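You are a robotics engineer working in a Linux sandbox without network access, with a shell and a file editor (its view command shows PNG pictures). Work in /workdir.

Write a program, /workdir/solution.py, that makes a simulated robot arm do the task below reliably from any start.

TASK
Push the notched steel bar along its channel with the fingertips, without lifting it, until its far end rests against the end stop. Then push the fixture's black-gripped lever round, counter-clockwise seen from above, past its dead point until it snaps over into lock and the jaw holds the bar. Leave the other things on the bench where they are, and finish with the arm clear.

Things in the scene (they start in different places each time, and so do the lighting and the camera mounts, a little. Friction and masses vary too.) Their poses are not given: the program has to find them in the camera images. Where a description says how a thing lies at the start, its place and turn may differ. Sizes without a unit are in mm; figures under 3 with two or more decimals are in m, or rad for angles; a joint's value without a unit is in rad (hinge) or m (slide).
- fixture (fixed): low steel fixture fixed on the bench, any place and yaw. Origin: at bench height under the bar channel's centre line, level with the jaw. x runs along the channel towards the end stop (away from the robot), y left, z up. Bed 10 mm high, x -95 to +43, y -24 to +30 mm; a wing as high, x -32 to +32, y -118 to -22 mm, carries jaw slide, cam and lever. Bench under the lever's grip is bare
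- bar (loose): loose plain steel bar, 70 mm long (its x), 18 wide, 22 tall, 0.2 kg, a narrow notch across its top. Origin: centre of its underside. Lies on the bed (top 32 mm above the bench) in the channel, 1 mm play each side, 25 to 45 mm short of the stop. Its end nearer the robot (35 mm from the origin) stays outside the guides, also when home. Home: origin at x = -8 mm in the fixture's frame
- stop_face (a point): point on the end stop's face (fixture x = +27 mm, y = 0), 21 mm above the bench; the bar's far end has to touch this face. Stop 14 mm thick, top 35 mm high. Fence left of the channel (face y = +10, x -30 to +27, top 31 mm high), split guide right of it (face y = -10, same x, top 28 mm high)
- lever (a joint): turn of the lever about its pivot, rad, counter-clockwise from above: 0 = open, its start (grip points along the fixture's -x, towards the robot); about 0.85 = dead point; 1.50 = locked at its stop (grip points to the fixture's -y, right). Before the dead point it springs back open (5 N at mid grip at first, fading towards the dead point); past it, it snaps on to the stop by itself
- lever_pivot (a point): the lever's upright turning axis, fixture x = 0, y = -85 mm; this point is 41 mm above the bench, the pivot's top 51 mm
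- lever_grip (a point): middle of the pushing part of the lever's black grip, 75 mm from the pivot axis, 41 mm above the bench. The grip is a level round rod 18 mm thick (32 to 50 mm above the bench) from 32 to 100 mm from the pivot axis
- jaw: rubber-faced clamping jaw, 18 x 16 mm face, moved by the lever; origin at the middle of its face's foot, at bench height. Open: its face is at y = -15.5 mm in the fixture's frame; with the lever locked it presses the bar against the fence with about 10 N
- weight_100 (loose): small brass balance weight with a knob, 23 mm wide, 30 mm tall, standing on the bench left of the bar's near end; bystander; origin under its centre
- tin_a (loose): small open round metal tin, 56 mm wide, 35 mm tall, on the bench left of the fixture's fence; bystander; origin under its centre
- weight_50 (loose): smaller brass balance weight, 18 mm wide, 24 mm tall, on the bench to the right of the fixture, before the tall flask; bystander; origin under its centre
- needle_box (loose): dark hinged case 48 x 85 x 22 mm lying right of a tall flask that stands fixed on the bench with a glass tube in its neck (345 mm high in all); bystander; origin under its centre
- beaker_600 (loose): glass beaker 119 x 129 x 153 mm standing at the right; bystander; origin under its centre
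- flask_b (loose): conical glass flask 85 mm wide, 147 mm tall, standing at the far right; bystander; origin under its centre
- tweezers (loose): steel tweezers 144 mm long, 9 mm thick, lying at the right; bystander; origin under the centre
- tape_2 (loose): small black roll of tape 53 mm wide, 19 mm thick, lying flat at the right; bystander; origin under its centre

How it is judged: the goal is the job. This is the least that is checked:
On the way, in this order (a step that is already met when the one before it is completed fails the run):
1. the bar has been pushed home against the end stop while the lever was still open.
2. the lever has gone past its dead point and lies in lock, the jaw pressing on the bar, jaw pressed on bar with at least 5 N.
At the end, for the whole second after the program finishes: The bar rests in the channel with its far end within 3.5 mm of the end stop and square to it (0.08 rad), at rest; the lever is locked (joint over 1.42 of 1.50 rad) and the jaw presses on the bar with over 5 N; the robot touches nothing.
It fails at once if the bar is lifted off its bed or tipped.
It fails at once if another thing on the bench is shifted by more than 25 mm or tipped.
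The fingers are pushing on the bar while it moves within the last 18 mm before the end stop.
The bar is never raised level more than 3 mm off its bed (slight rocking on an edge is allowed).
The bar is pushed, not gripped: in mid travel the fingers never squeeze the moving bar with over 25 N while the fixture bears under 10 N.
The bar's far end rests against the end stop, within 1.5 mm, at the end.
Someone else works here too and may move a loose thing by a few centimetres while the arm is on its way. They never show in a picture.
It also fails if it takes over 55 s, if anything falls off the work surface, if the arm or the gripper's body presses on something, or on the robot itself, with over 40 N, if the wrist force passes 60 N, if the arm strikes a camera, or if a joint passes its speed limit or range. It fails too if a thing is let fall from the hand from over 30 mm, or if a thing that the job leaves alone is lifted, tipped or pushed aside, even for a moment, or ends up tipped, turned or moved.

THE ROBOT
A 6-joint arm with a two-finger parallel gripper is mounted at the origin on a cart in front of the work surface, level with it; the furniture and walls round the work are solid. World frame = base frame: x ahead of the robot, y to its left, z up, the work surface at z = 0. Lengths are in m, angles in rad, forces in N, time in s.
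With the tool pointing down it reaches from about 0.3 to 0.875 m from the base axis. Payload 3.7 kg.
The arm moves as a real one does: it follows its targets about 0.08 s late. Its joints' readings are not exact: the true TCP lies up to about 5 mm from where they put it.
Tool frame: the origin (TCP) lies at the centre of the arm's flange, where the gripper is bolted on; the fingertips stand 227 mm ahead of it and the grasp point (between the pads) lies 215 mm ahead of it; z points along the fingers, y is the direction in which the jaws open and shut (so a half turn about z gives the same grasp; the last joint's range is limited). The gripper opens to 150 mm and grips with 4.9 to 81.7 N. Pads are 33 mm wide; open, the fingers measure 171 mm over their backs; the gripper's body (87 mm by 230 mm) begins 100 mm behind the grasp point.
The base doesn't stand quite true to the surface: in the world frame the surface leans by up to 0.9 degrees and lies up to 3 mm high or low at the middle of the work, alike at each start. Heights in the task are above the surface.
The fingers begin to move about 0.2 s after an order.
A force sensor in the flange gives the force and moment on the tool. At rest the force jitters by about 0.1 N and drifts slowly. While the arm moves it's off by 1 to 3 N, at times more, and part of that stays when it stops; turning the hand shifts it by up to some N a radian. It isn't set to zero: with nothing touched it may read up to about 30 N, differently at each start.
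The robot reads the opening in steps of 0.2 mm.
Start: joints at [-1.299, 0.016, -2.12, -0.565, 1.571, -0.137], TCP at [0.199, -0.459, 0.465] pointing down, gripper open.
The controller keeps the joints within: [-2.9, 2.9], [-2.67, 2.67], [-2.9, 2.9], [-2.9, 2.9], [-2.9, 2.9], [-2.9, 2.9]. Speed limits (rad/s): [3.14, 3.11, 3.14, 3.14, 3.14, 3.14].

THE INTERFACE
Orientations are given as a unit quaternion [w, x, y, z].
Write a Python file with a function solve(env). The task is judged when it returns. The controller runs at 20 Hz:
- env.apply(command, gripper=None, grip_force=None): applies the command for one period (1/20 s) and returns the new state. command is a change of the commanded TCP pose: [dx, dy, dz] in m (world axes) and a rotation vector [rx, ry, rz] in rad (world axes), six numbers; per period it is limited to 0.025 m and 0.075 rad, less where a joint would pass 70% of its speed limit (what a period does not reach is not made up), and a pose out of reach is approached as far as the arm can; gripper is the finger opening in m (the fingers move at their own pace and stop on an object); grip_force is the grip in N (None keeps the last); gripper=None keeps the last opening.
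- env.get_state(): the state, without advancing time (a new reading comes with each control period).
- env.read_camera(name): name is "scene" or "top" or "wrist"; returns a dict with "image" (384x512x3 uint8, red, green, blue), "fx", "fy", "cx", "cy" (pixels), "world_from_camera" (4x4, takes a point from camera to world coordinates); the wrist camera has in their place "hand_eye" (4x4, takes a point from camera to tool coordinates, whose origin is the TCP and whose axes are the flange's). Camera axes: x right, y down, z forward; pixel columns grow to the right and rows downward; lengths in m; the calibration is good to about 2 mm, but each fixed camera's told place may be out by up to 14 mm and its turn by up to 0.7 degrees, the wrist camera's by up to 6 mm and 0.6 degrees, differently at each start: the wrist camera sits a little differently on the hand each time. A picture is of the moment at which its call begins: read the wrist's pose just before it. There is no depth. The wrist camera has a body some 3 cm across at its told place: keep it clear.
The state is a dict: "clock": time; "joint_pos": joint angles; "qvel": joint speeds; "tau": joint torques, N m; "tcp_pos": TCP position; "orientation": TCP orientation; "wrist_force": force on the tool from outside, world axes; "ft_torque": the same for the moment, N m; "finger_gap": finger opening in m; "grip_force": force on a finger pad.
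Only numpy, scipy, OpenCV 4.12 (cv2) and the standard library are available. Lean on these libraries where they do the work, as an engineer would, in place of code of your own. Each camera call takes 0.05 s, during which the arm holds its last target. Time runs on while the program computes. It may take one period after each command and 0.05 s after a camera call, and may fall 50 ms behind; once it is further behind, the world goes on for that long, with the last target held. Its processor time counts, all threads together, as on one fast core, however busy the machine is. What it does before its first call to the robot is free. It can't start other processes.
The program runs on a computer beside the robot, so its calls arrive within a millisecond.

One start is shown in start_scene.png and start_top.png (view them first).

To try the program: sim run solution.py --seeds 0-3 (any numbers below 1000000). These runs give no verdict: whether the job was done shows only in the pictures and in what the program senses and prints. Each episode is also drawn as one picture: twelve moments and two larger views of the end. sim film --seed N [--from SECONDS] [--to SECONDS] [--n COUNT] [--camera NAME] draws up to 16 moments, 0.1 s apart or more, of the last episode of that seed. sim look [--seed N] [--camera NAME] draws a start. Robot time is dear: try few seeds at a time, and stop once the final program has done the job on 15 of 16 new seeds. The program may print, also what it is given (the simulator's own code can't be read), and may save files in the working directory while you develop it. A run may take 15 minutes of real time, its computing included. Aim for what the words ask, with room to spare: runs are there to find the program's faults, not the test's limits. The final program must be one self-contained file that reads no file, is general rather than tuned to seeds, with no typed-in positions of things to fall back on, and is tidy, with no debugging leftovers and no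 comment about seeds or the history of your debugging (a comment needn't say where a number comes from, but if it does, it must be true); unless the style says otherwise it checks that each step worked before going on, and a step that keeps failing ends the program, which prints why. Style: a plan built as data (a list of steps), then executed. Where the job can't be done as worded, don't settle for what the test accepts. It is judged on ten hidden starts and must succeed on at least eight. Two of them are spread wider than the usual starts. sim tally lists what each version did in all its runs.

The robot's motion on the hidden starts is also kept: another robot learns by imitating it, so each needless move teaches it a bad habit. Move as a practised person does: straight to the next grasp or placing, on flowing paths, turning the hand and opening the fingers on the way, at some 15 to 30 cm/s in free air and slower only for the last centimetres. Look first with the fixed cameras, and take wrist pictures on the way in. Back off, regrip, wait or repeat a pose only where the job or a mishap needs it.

View /workdir/start_scene.png

View /workdir/start_top.png

```bash
cd /workdir; ls -la; sim --help; which sim; python3 -c "import numpy, scipy, cv2; print(numpy.__version__, scipy.__version__, cv2.__version__)"; nproc
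```

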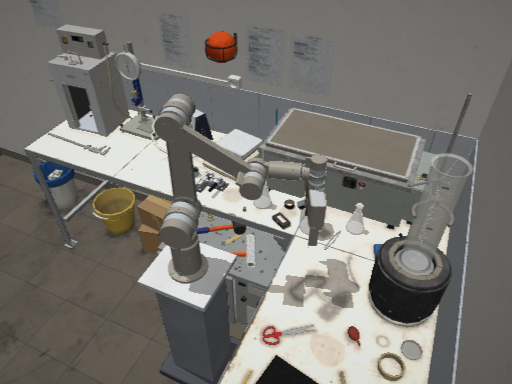

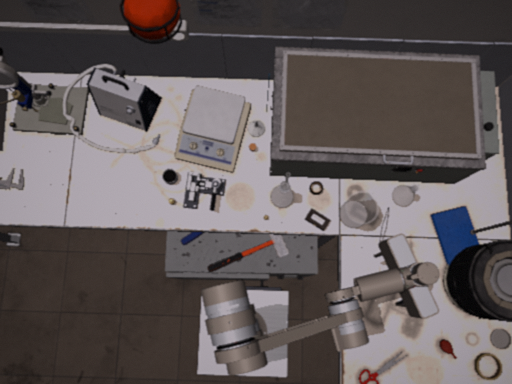

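```text
total 524
drwxr-xr-x  3 agent agent   4096 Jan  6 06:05 .
drwxr-xr-x 23 root  root    4096 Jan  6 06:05 ..
drwxr-xr-x  2 agent agent   4096 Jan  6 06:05 pics
-rw-r--r--  1 agent agent 249889 Jan  1  1970 start_scene.png
-rw-r--r--  1 agent agent 266814 Jan  1  1970 start_top.png
usage: sim [-h] {run,look,film,tally} ...

positional arguments:
  {run,look,film,tally}

options:
  -h, --help            show this help message and exit
/bin/sim
2.3.5 1.16.1 4.12.0
4
```

```bash
cd /workdir; ls pics; for c in run look film tally; do sim $c --help; done
mkdir -p dev; cat > dev/dump.py <<'E'
import numpy as np, pickle, time, os
def solve(env):
    s=env.get_state(); print(s)
    d={n:env.read_camera(n) for n in ("scene","top","wrist")}
    for n in d:
        print(n,{k:v for k,v in d[n].items() if k!='image'})
    d['state']=s
    k=len([f for f in os.listdir('/workdir/dev') if f.startswith('d0_')])
    pickle.dump(d,open('/workdir/dev/d0_%d.pkl'%k,'wb'))
E
sim run dev/dump.py --seeds 0; ls dev pics
```

```text
usage: sim run [-h] [--seeds SEEDS] [--film] program

positional arguments:
  program

options:
  -h, --help     show this help message and exit
  --seeds SEEDS
  --film
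usage: sim look [-h] [--seed SEED] [--camera CAMERA]

options:
  -h, --help       show this help message and exit
  --seed SEED
  --camera CAMERA
usage: sim film [-h] [--seed SEED] [--from START] [--to STOP] [--n N]
                [--camera CAMERA]

options:
  -h, --help       show this help message and exit
  --seed SEED
  --from START
  --to STOP
  --n N
  --camera CAMERA
usage: sim tally [-h] [program]

positional arguments:
  program

options:
  -h, --help  show this help message and exit
seed 0: ran (1.45 s)
  peaks (forces smoothed over 0.04 s; joint_speed as a share of its limit): {'wrist_N': 0.04, 'joint_speed': 0.0}
  printed:
    {'clock': 0.0, 'joint_pos': array([-1.29880269,  0.01621368, -2.12047379, -0.56427246,  1.57079936,
           -0.13680294]), 'qvel': array([ 0.00100321, -0.00316709, -0.0021862 , -0.00213873, -0.00197043,
           -0.00017502]), 'tau': array([ 7.10172740e-02, -2.07175789e+01,  1.69200190e+01, -4.81631594e+00,
           -3.51919087e-03,  1.09840050e-02]), 'tcp_pos': array([ 0.19872029, -0.45860253,  0.4647508 ]), 'orientation': array([-5.33473065e-04,  8.35914002e-01, -5.48859843e-01, -6.08642012e-04]), 'wrist_force': array([ 2.50162114,  4.16335793, -6.93249471]), 'ft_torque': array([ 0.13527846, -0.02080725,  0.03777374]), 'grip_force': 0.0, 'finger_gap': 0.149919}
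    scene {'fx': 421.28010542638543, 'fy': 421.28010542638543, 'cx': 247.08594153617378, 'cy': 191.44875571338136, 'world_from_camera': array([[ 0.42738824, -0.61555098,  0.66214521, -0.88910436],
           [-0.90289526, -0.25332138,  0.34728725, -0.77310419],
           [-0.04603747, -0.74627426, -0.66404464,  1.43443191],
           [ 0.        ,  0.        ,  0.        ,  1.        ]])}
    top {'fx': 455.7667255649242, 'fy': 455.7667255649242, 'cx': 256.8813767248519, 'cy': 194.6755728168682, 'world_from_camera': array([[-0.0086173 , -0.98040863,  0.19678584,  0.19094606],
           [-0.99990511,  0.01056352,  0.00884255, -0.03576945],
           [-0.01074807, -0.19669097, -0.98040662,  1.69826037],
           [ 0.        ,  0.        ,  0.        ,  1.        ]])}
    wrist {'fx': 386.8642905097168, 'fy': 386.8642905097168, 'cx': 253.02561260726944, 'cy': 184.90281167528065, 'hand_eye': array([[ 2.86962771e-04, -9.77140668e-01, -2.12593587e-01,
             6.76578093e-02],
           [ 9.99999951e-01,  2.54013767e-04,  1.82298889e-04,
            -1.49817737e-04],
           [-1.24129960e-04, -2.12593628e-01,  9.77140693e-01,
             1.96689892e-02],
           [ 0.00000000e+00,  0.00000000e+00,  0.00000000e+00,
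             1.00000000e+00]])}
1 run
dev:
d0_0.pkl
dump.py

pics:
```

```bash
cd /workdir; sim run dev/dump.py --seeds 1-7 | grep -v '^    ' ; ls dev pics; cat > dev/v.py <<'E'
import pickle,cv2,numpy as np,sys
ims=[]
for k in range(8):
    d=pickle.load(open(f'dev/d0_{k}.pkl','rb'))
    im=d['top']['image'][...,::-1]
    print(k,d['top']['world_from_camera'][:3,3],d['top']['fx'],d['scene']['world_from_camera'][:3,3], d['wrist']['hand_eye'][:3,3], d['wrist']['fx'])
    ims.append(cv2.resize(im[130:260,140:340],None,fx=4,fy=4,interpolation=cv2.INTER_CUBIC))
cv2.imwrite('dev/t.png',np.vstack([np.hstack(ims[i:i+2]) for i in range(0,8,2)]))
d=pickle.load(open(f'dev/d0_0.pkl','rb'))
cv2.imwrite('dev/s.png',np.vstack([cv2.resize(d['scene']['image'][...,::-1],None,fx=2,fy=2,interpolation=cv2.INTER_CUBIC),cv2.resize(d['wrist']['image'][...,::-1],None,fx=2,fy=2)]))
E
python3 dev/v.py
```

View /workdir/dev/t.png

View /workdir/dev/s.png

```text
seed 1: ran (1.45 s)
  peaks (forces smoothed over 0.04 s; joint_speed as a share of its limit): {'wrist_N': 0.04, 'joint_speed': 0.0}
  printed:
seed 2: ran (1.45 s)
  peaks (forces smoothed over 0.04 s; joint_speed as a share of its limit): {'wrist_N': 0.04, 'joint_speed': 0.0}
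  printed:
seed 3: ran (1.45 s)
  peaks (forces smoothed over 0.04 s; joint_speed as a share of its limit): {'wrist_N': 0.04, 'joint_speed': 0.0}
  printed:
seed 4: ran (1.45 s)
  peaks (forces smoothed over 0.04 s; joint_speed as a share of its limit): {'wrist_N': 0.04, 'joint_speed': 0.0}
  printed:
seed 5: ran (1.45 s)
  peaks (forces smoothed over 0.04 s; joint_speed as a share of its limit): {'wrist_N': 0.04, 'joint_speed': 0.0}
  printed:
seed 6: ran (1.45 s)
  peaks (forces smoothed over 0.04 s; joint_speed as a share of its limit): {'wrist_N': 0.04, 'joint_speed': 0.0}
  printed:
seed 7: ran (1.45 s)
  peaks (forces smoothed over 0.04 s; joint_speed as a share of its limit): {'wrist_N': 0.04, 'joint_speed': 0.0}
  printed:
7 run
dev:
d0_0.pkl
d0_1.pkl
d0_2.pkl
d0_3.pkl
d0_4.pkl
d0_5.pkl
d0_6.pkl
d0_7.pkl
dump.py

pics:
0 [ 0.19094606 -0.03576945  1.69826037] 455.7667255649242 [-0.88910436 -0.77310419  1.43443191] [ 0.06765781 -0.00014982  0.01966899] 386.8642905097168
1 [ 0.17438721 -0.05509344  1.72518597] 455.7667255649242 [-0.89632545 -0.76696655  1.43523483] [ 0.0676664  -0.00014081  0.0196804 ] 386.8642905097168
2 [ 0.18863705 -0.05494462  1.71827117] 455.7667255649242 [-0.88412    -0.75353826  1.4401053 ] [ 0.06766026 -0.00014693  0.01967311] 386.8642905097168
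3 [ 0.18071796 -0.0433185   1.68744261] 455.7667255649242 [-0.86952294 -0.75232666  1.42947315] [ 0.06765783 -0.00014765  0.01967541] 386.8642905097168
4 [ 0.18447808 -0.04619534  1.68047246] 455.7667255649242 [-0.87830022 -0.74535948  1.45845686] [ 0.06765503 -0.00014913  0.01967611] 386.8642905097168
5 [ 0.16174071 -0.04782517  1.71304783] 455.7667255649242 [-0.87840368 -0.74036566  1.43262944] [ 0.06766661 -0.00014201  0.01967638] 386.8642905097168
6 [ 0.16604943 -0.06462492  1.71943663] 455.7667255649242 [-0.86924791 -0.73876726  1.45883096] [ 0.06765795 -0.00014776  0.01967484] 386.8642905097168
7 [ 0.1800147  -0.03860763  1.68629506] 455.7667255649242 [-0.90525614 -0.75974165  1.42666675] [ 0.0676537  -0.00014798  0.01968209] 386.8642905097168
```

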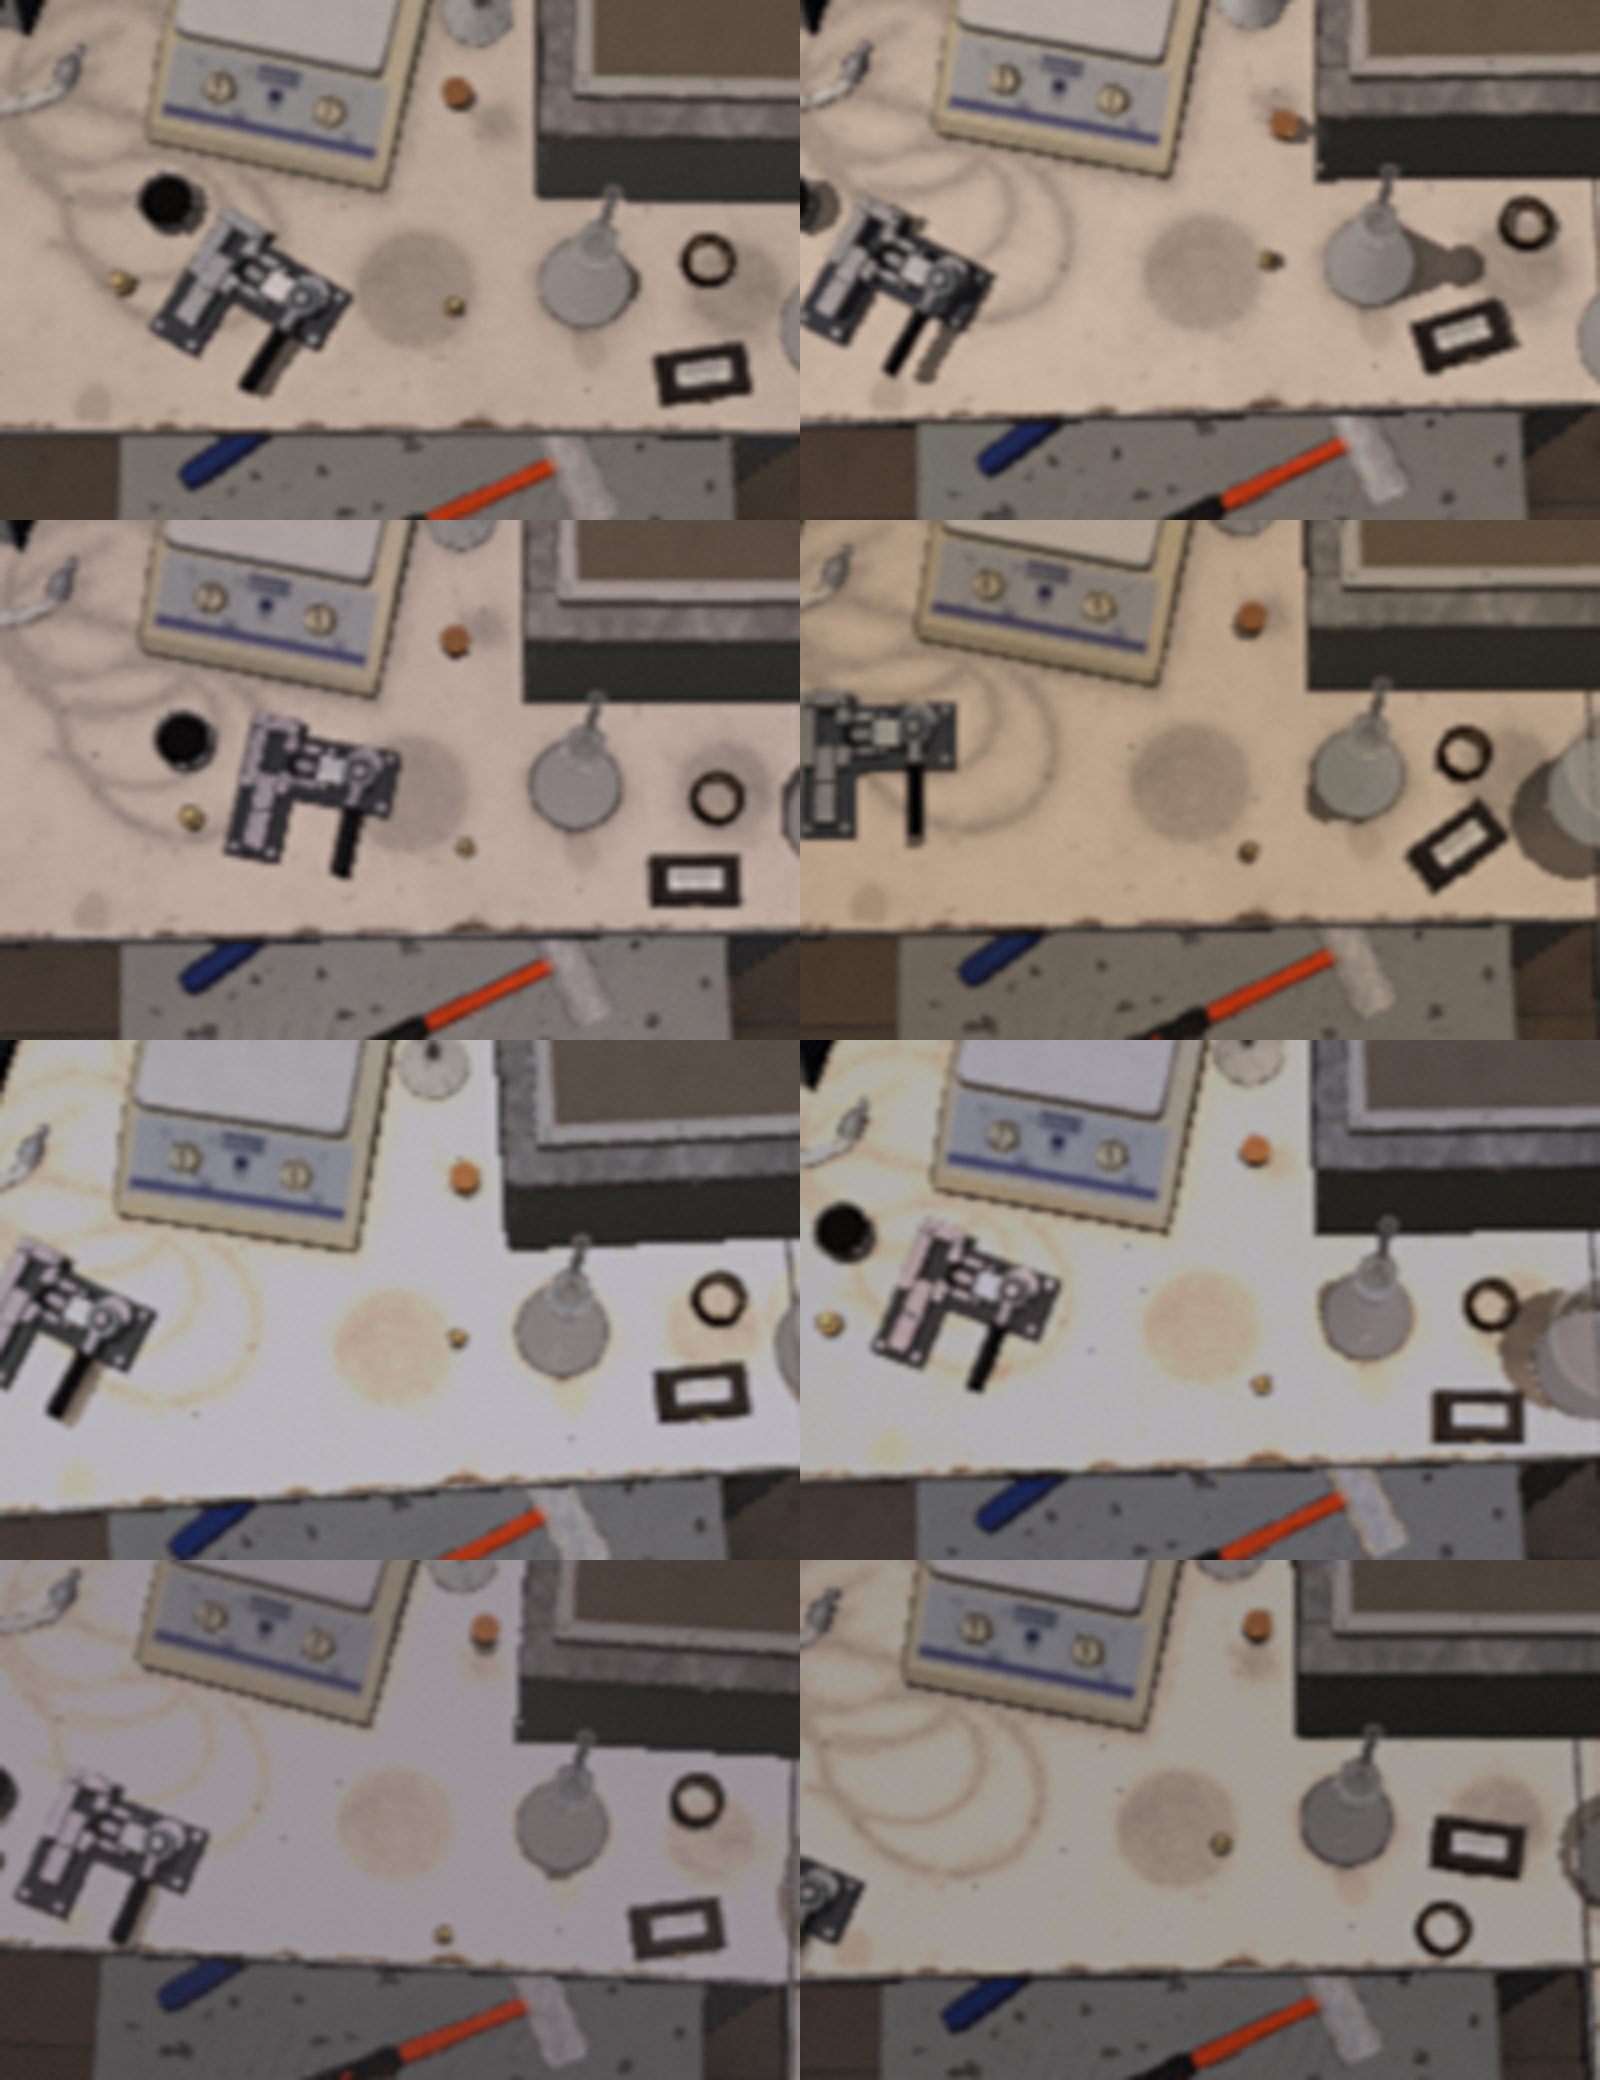

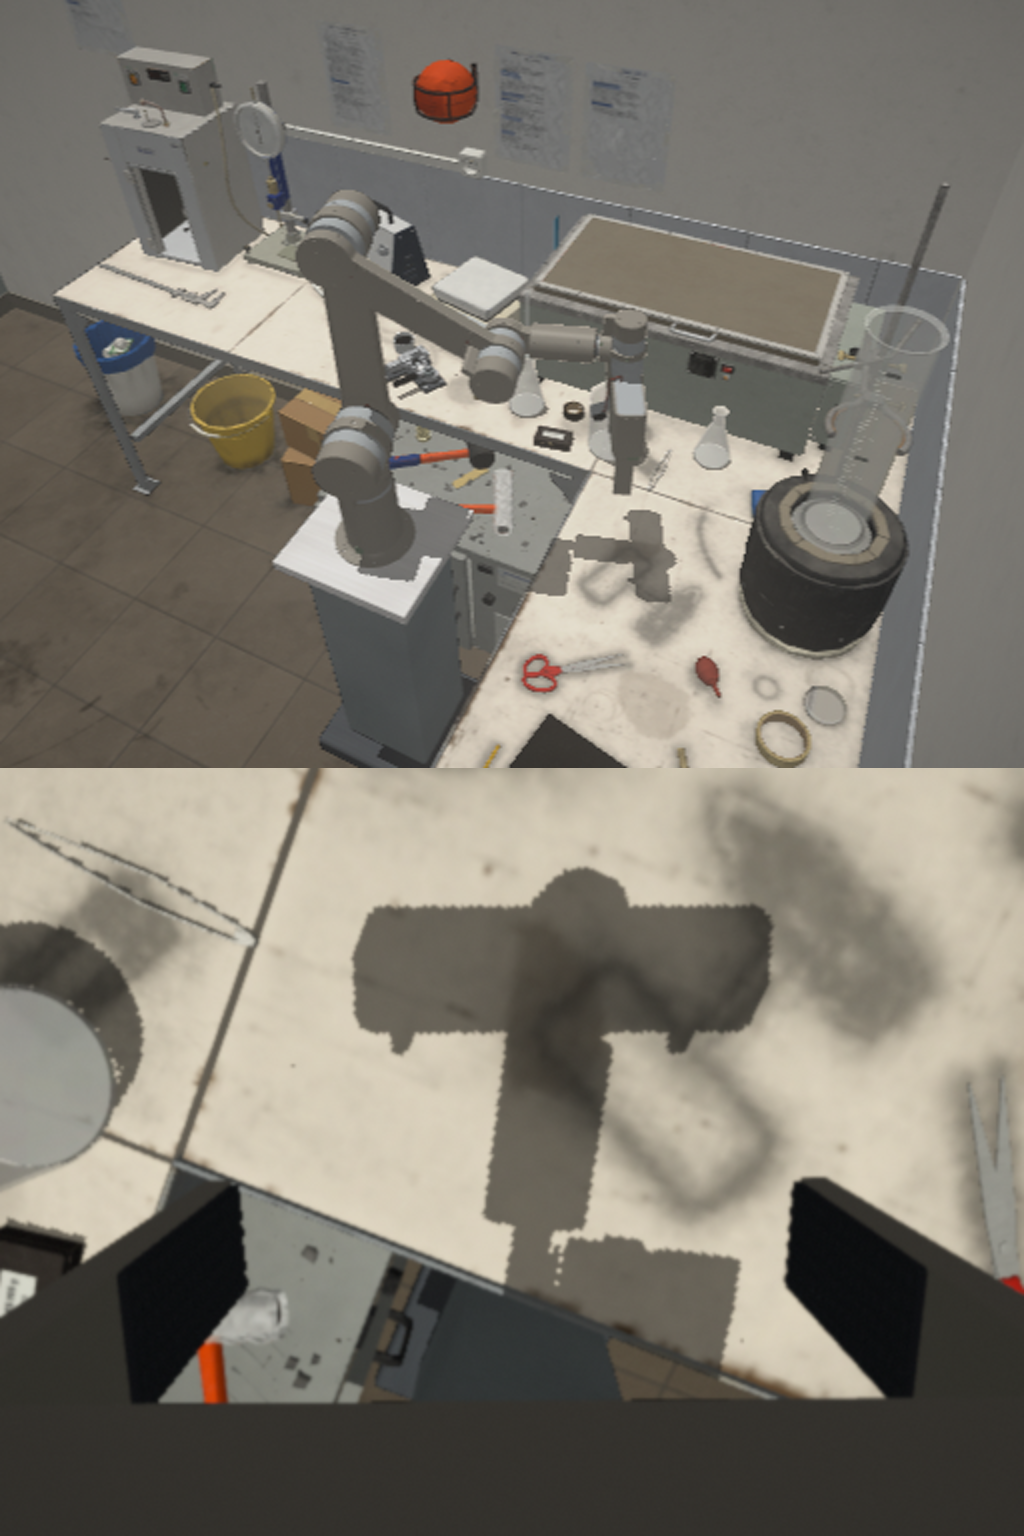

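```bash
cd /workdir; cat > dev/v2.py <<'E'
import pickle,cv2,numpy as np,sys
def rect(c,z,x0,x1,y0,y1,res):
    T=np.linalg.inv(c['world_from_camera'])
    xs=np.arange(x1,x0,-res); ys=np.arange(y1,y0,-res)
    X,Y=np.meshgrid(xs,ys,indexing='ij')
    P=np.stack([X,Y,0*X+z],-1)@T[:3,:3].T+T[:3,3]
    return cv2.remap(c['image'],(P[...,0]/P[...,2]*c['fx']+c['cx']).astype('f4'),(P[...,1]/P[...,2]*c['fy']+c['cy']).astype('f4'),cv2.INTER_CUBIC)[...,::-1].copy()
ims=[]
for k in range(8):
    d=pickle.load(open(f'dev/d0_{k}.pkl','rb'))
    im=rect(d['top'],0.0,0.3,0.8,-0.3,0.6,0.001)
    for x in range(0,500,100): cv2.line(im,(0,x),(900,x),(0,255,0),1); cv2.putText(im,'%.1f'%(0.8-x/1000),(0,x+14),0,0.5,(0,0,255))
    for y in range(0,900,100): cv2.line(im,(y,0),(y,500),(0,255,0),1); cv2.putText(im,'%.1f'%(0.6-y/1000),(y,495),0,0.5,(0,0,255))
    ims.append(im)
cv2.imwrite('dev/t.png',np.vstack([np.hstack(ims[i:i+2]) for i in range(0,8,2)]))
E
python3 dev/v2.py
```

View /workdir/dev/t.png

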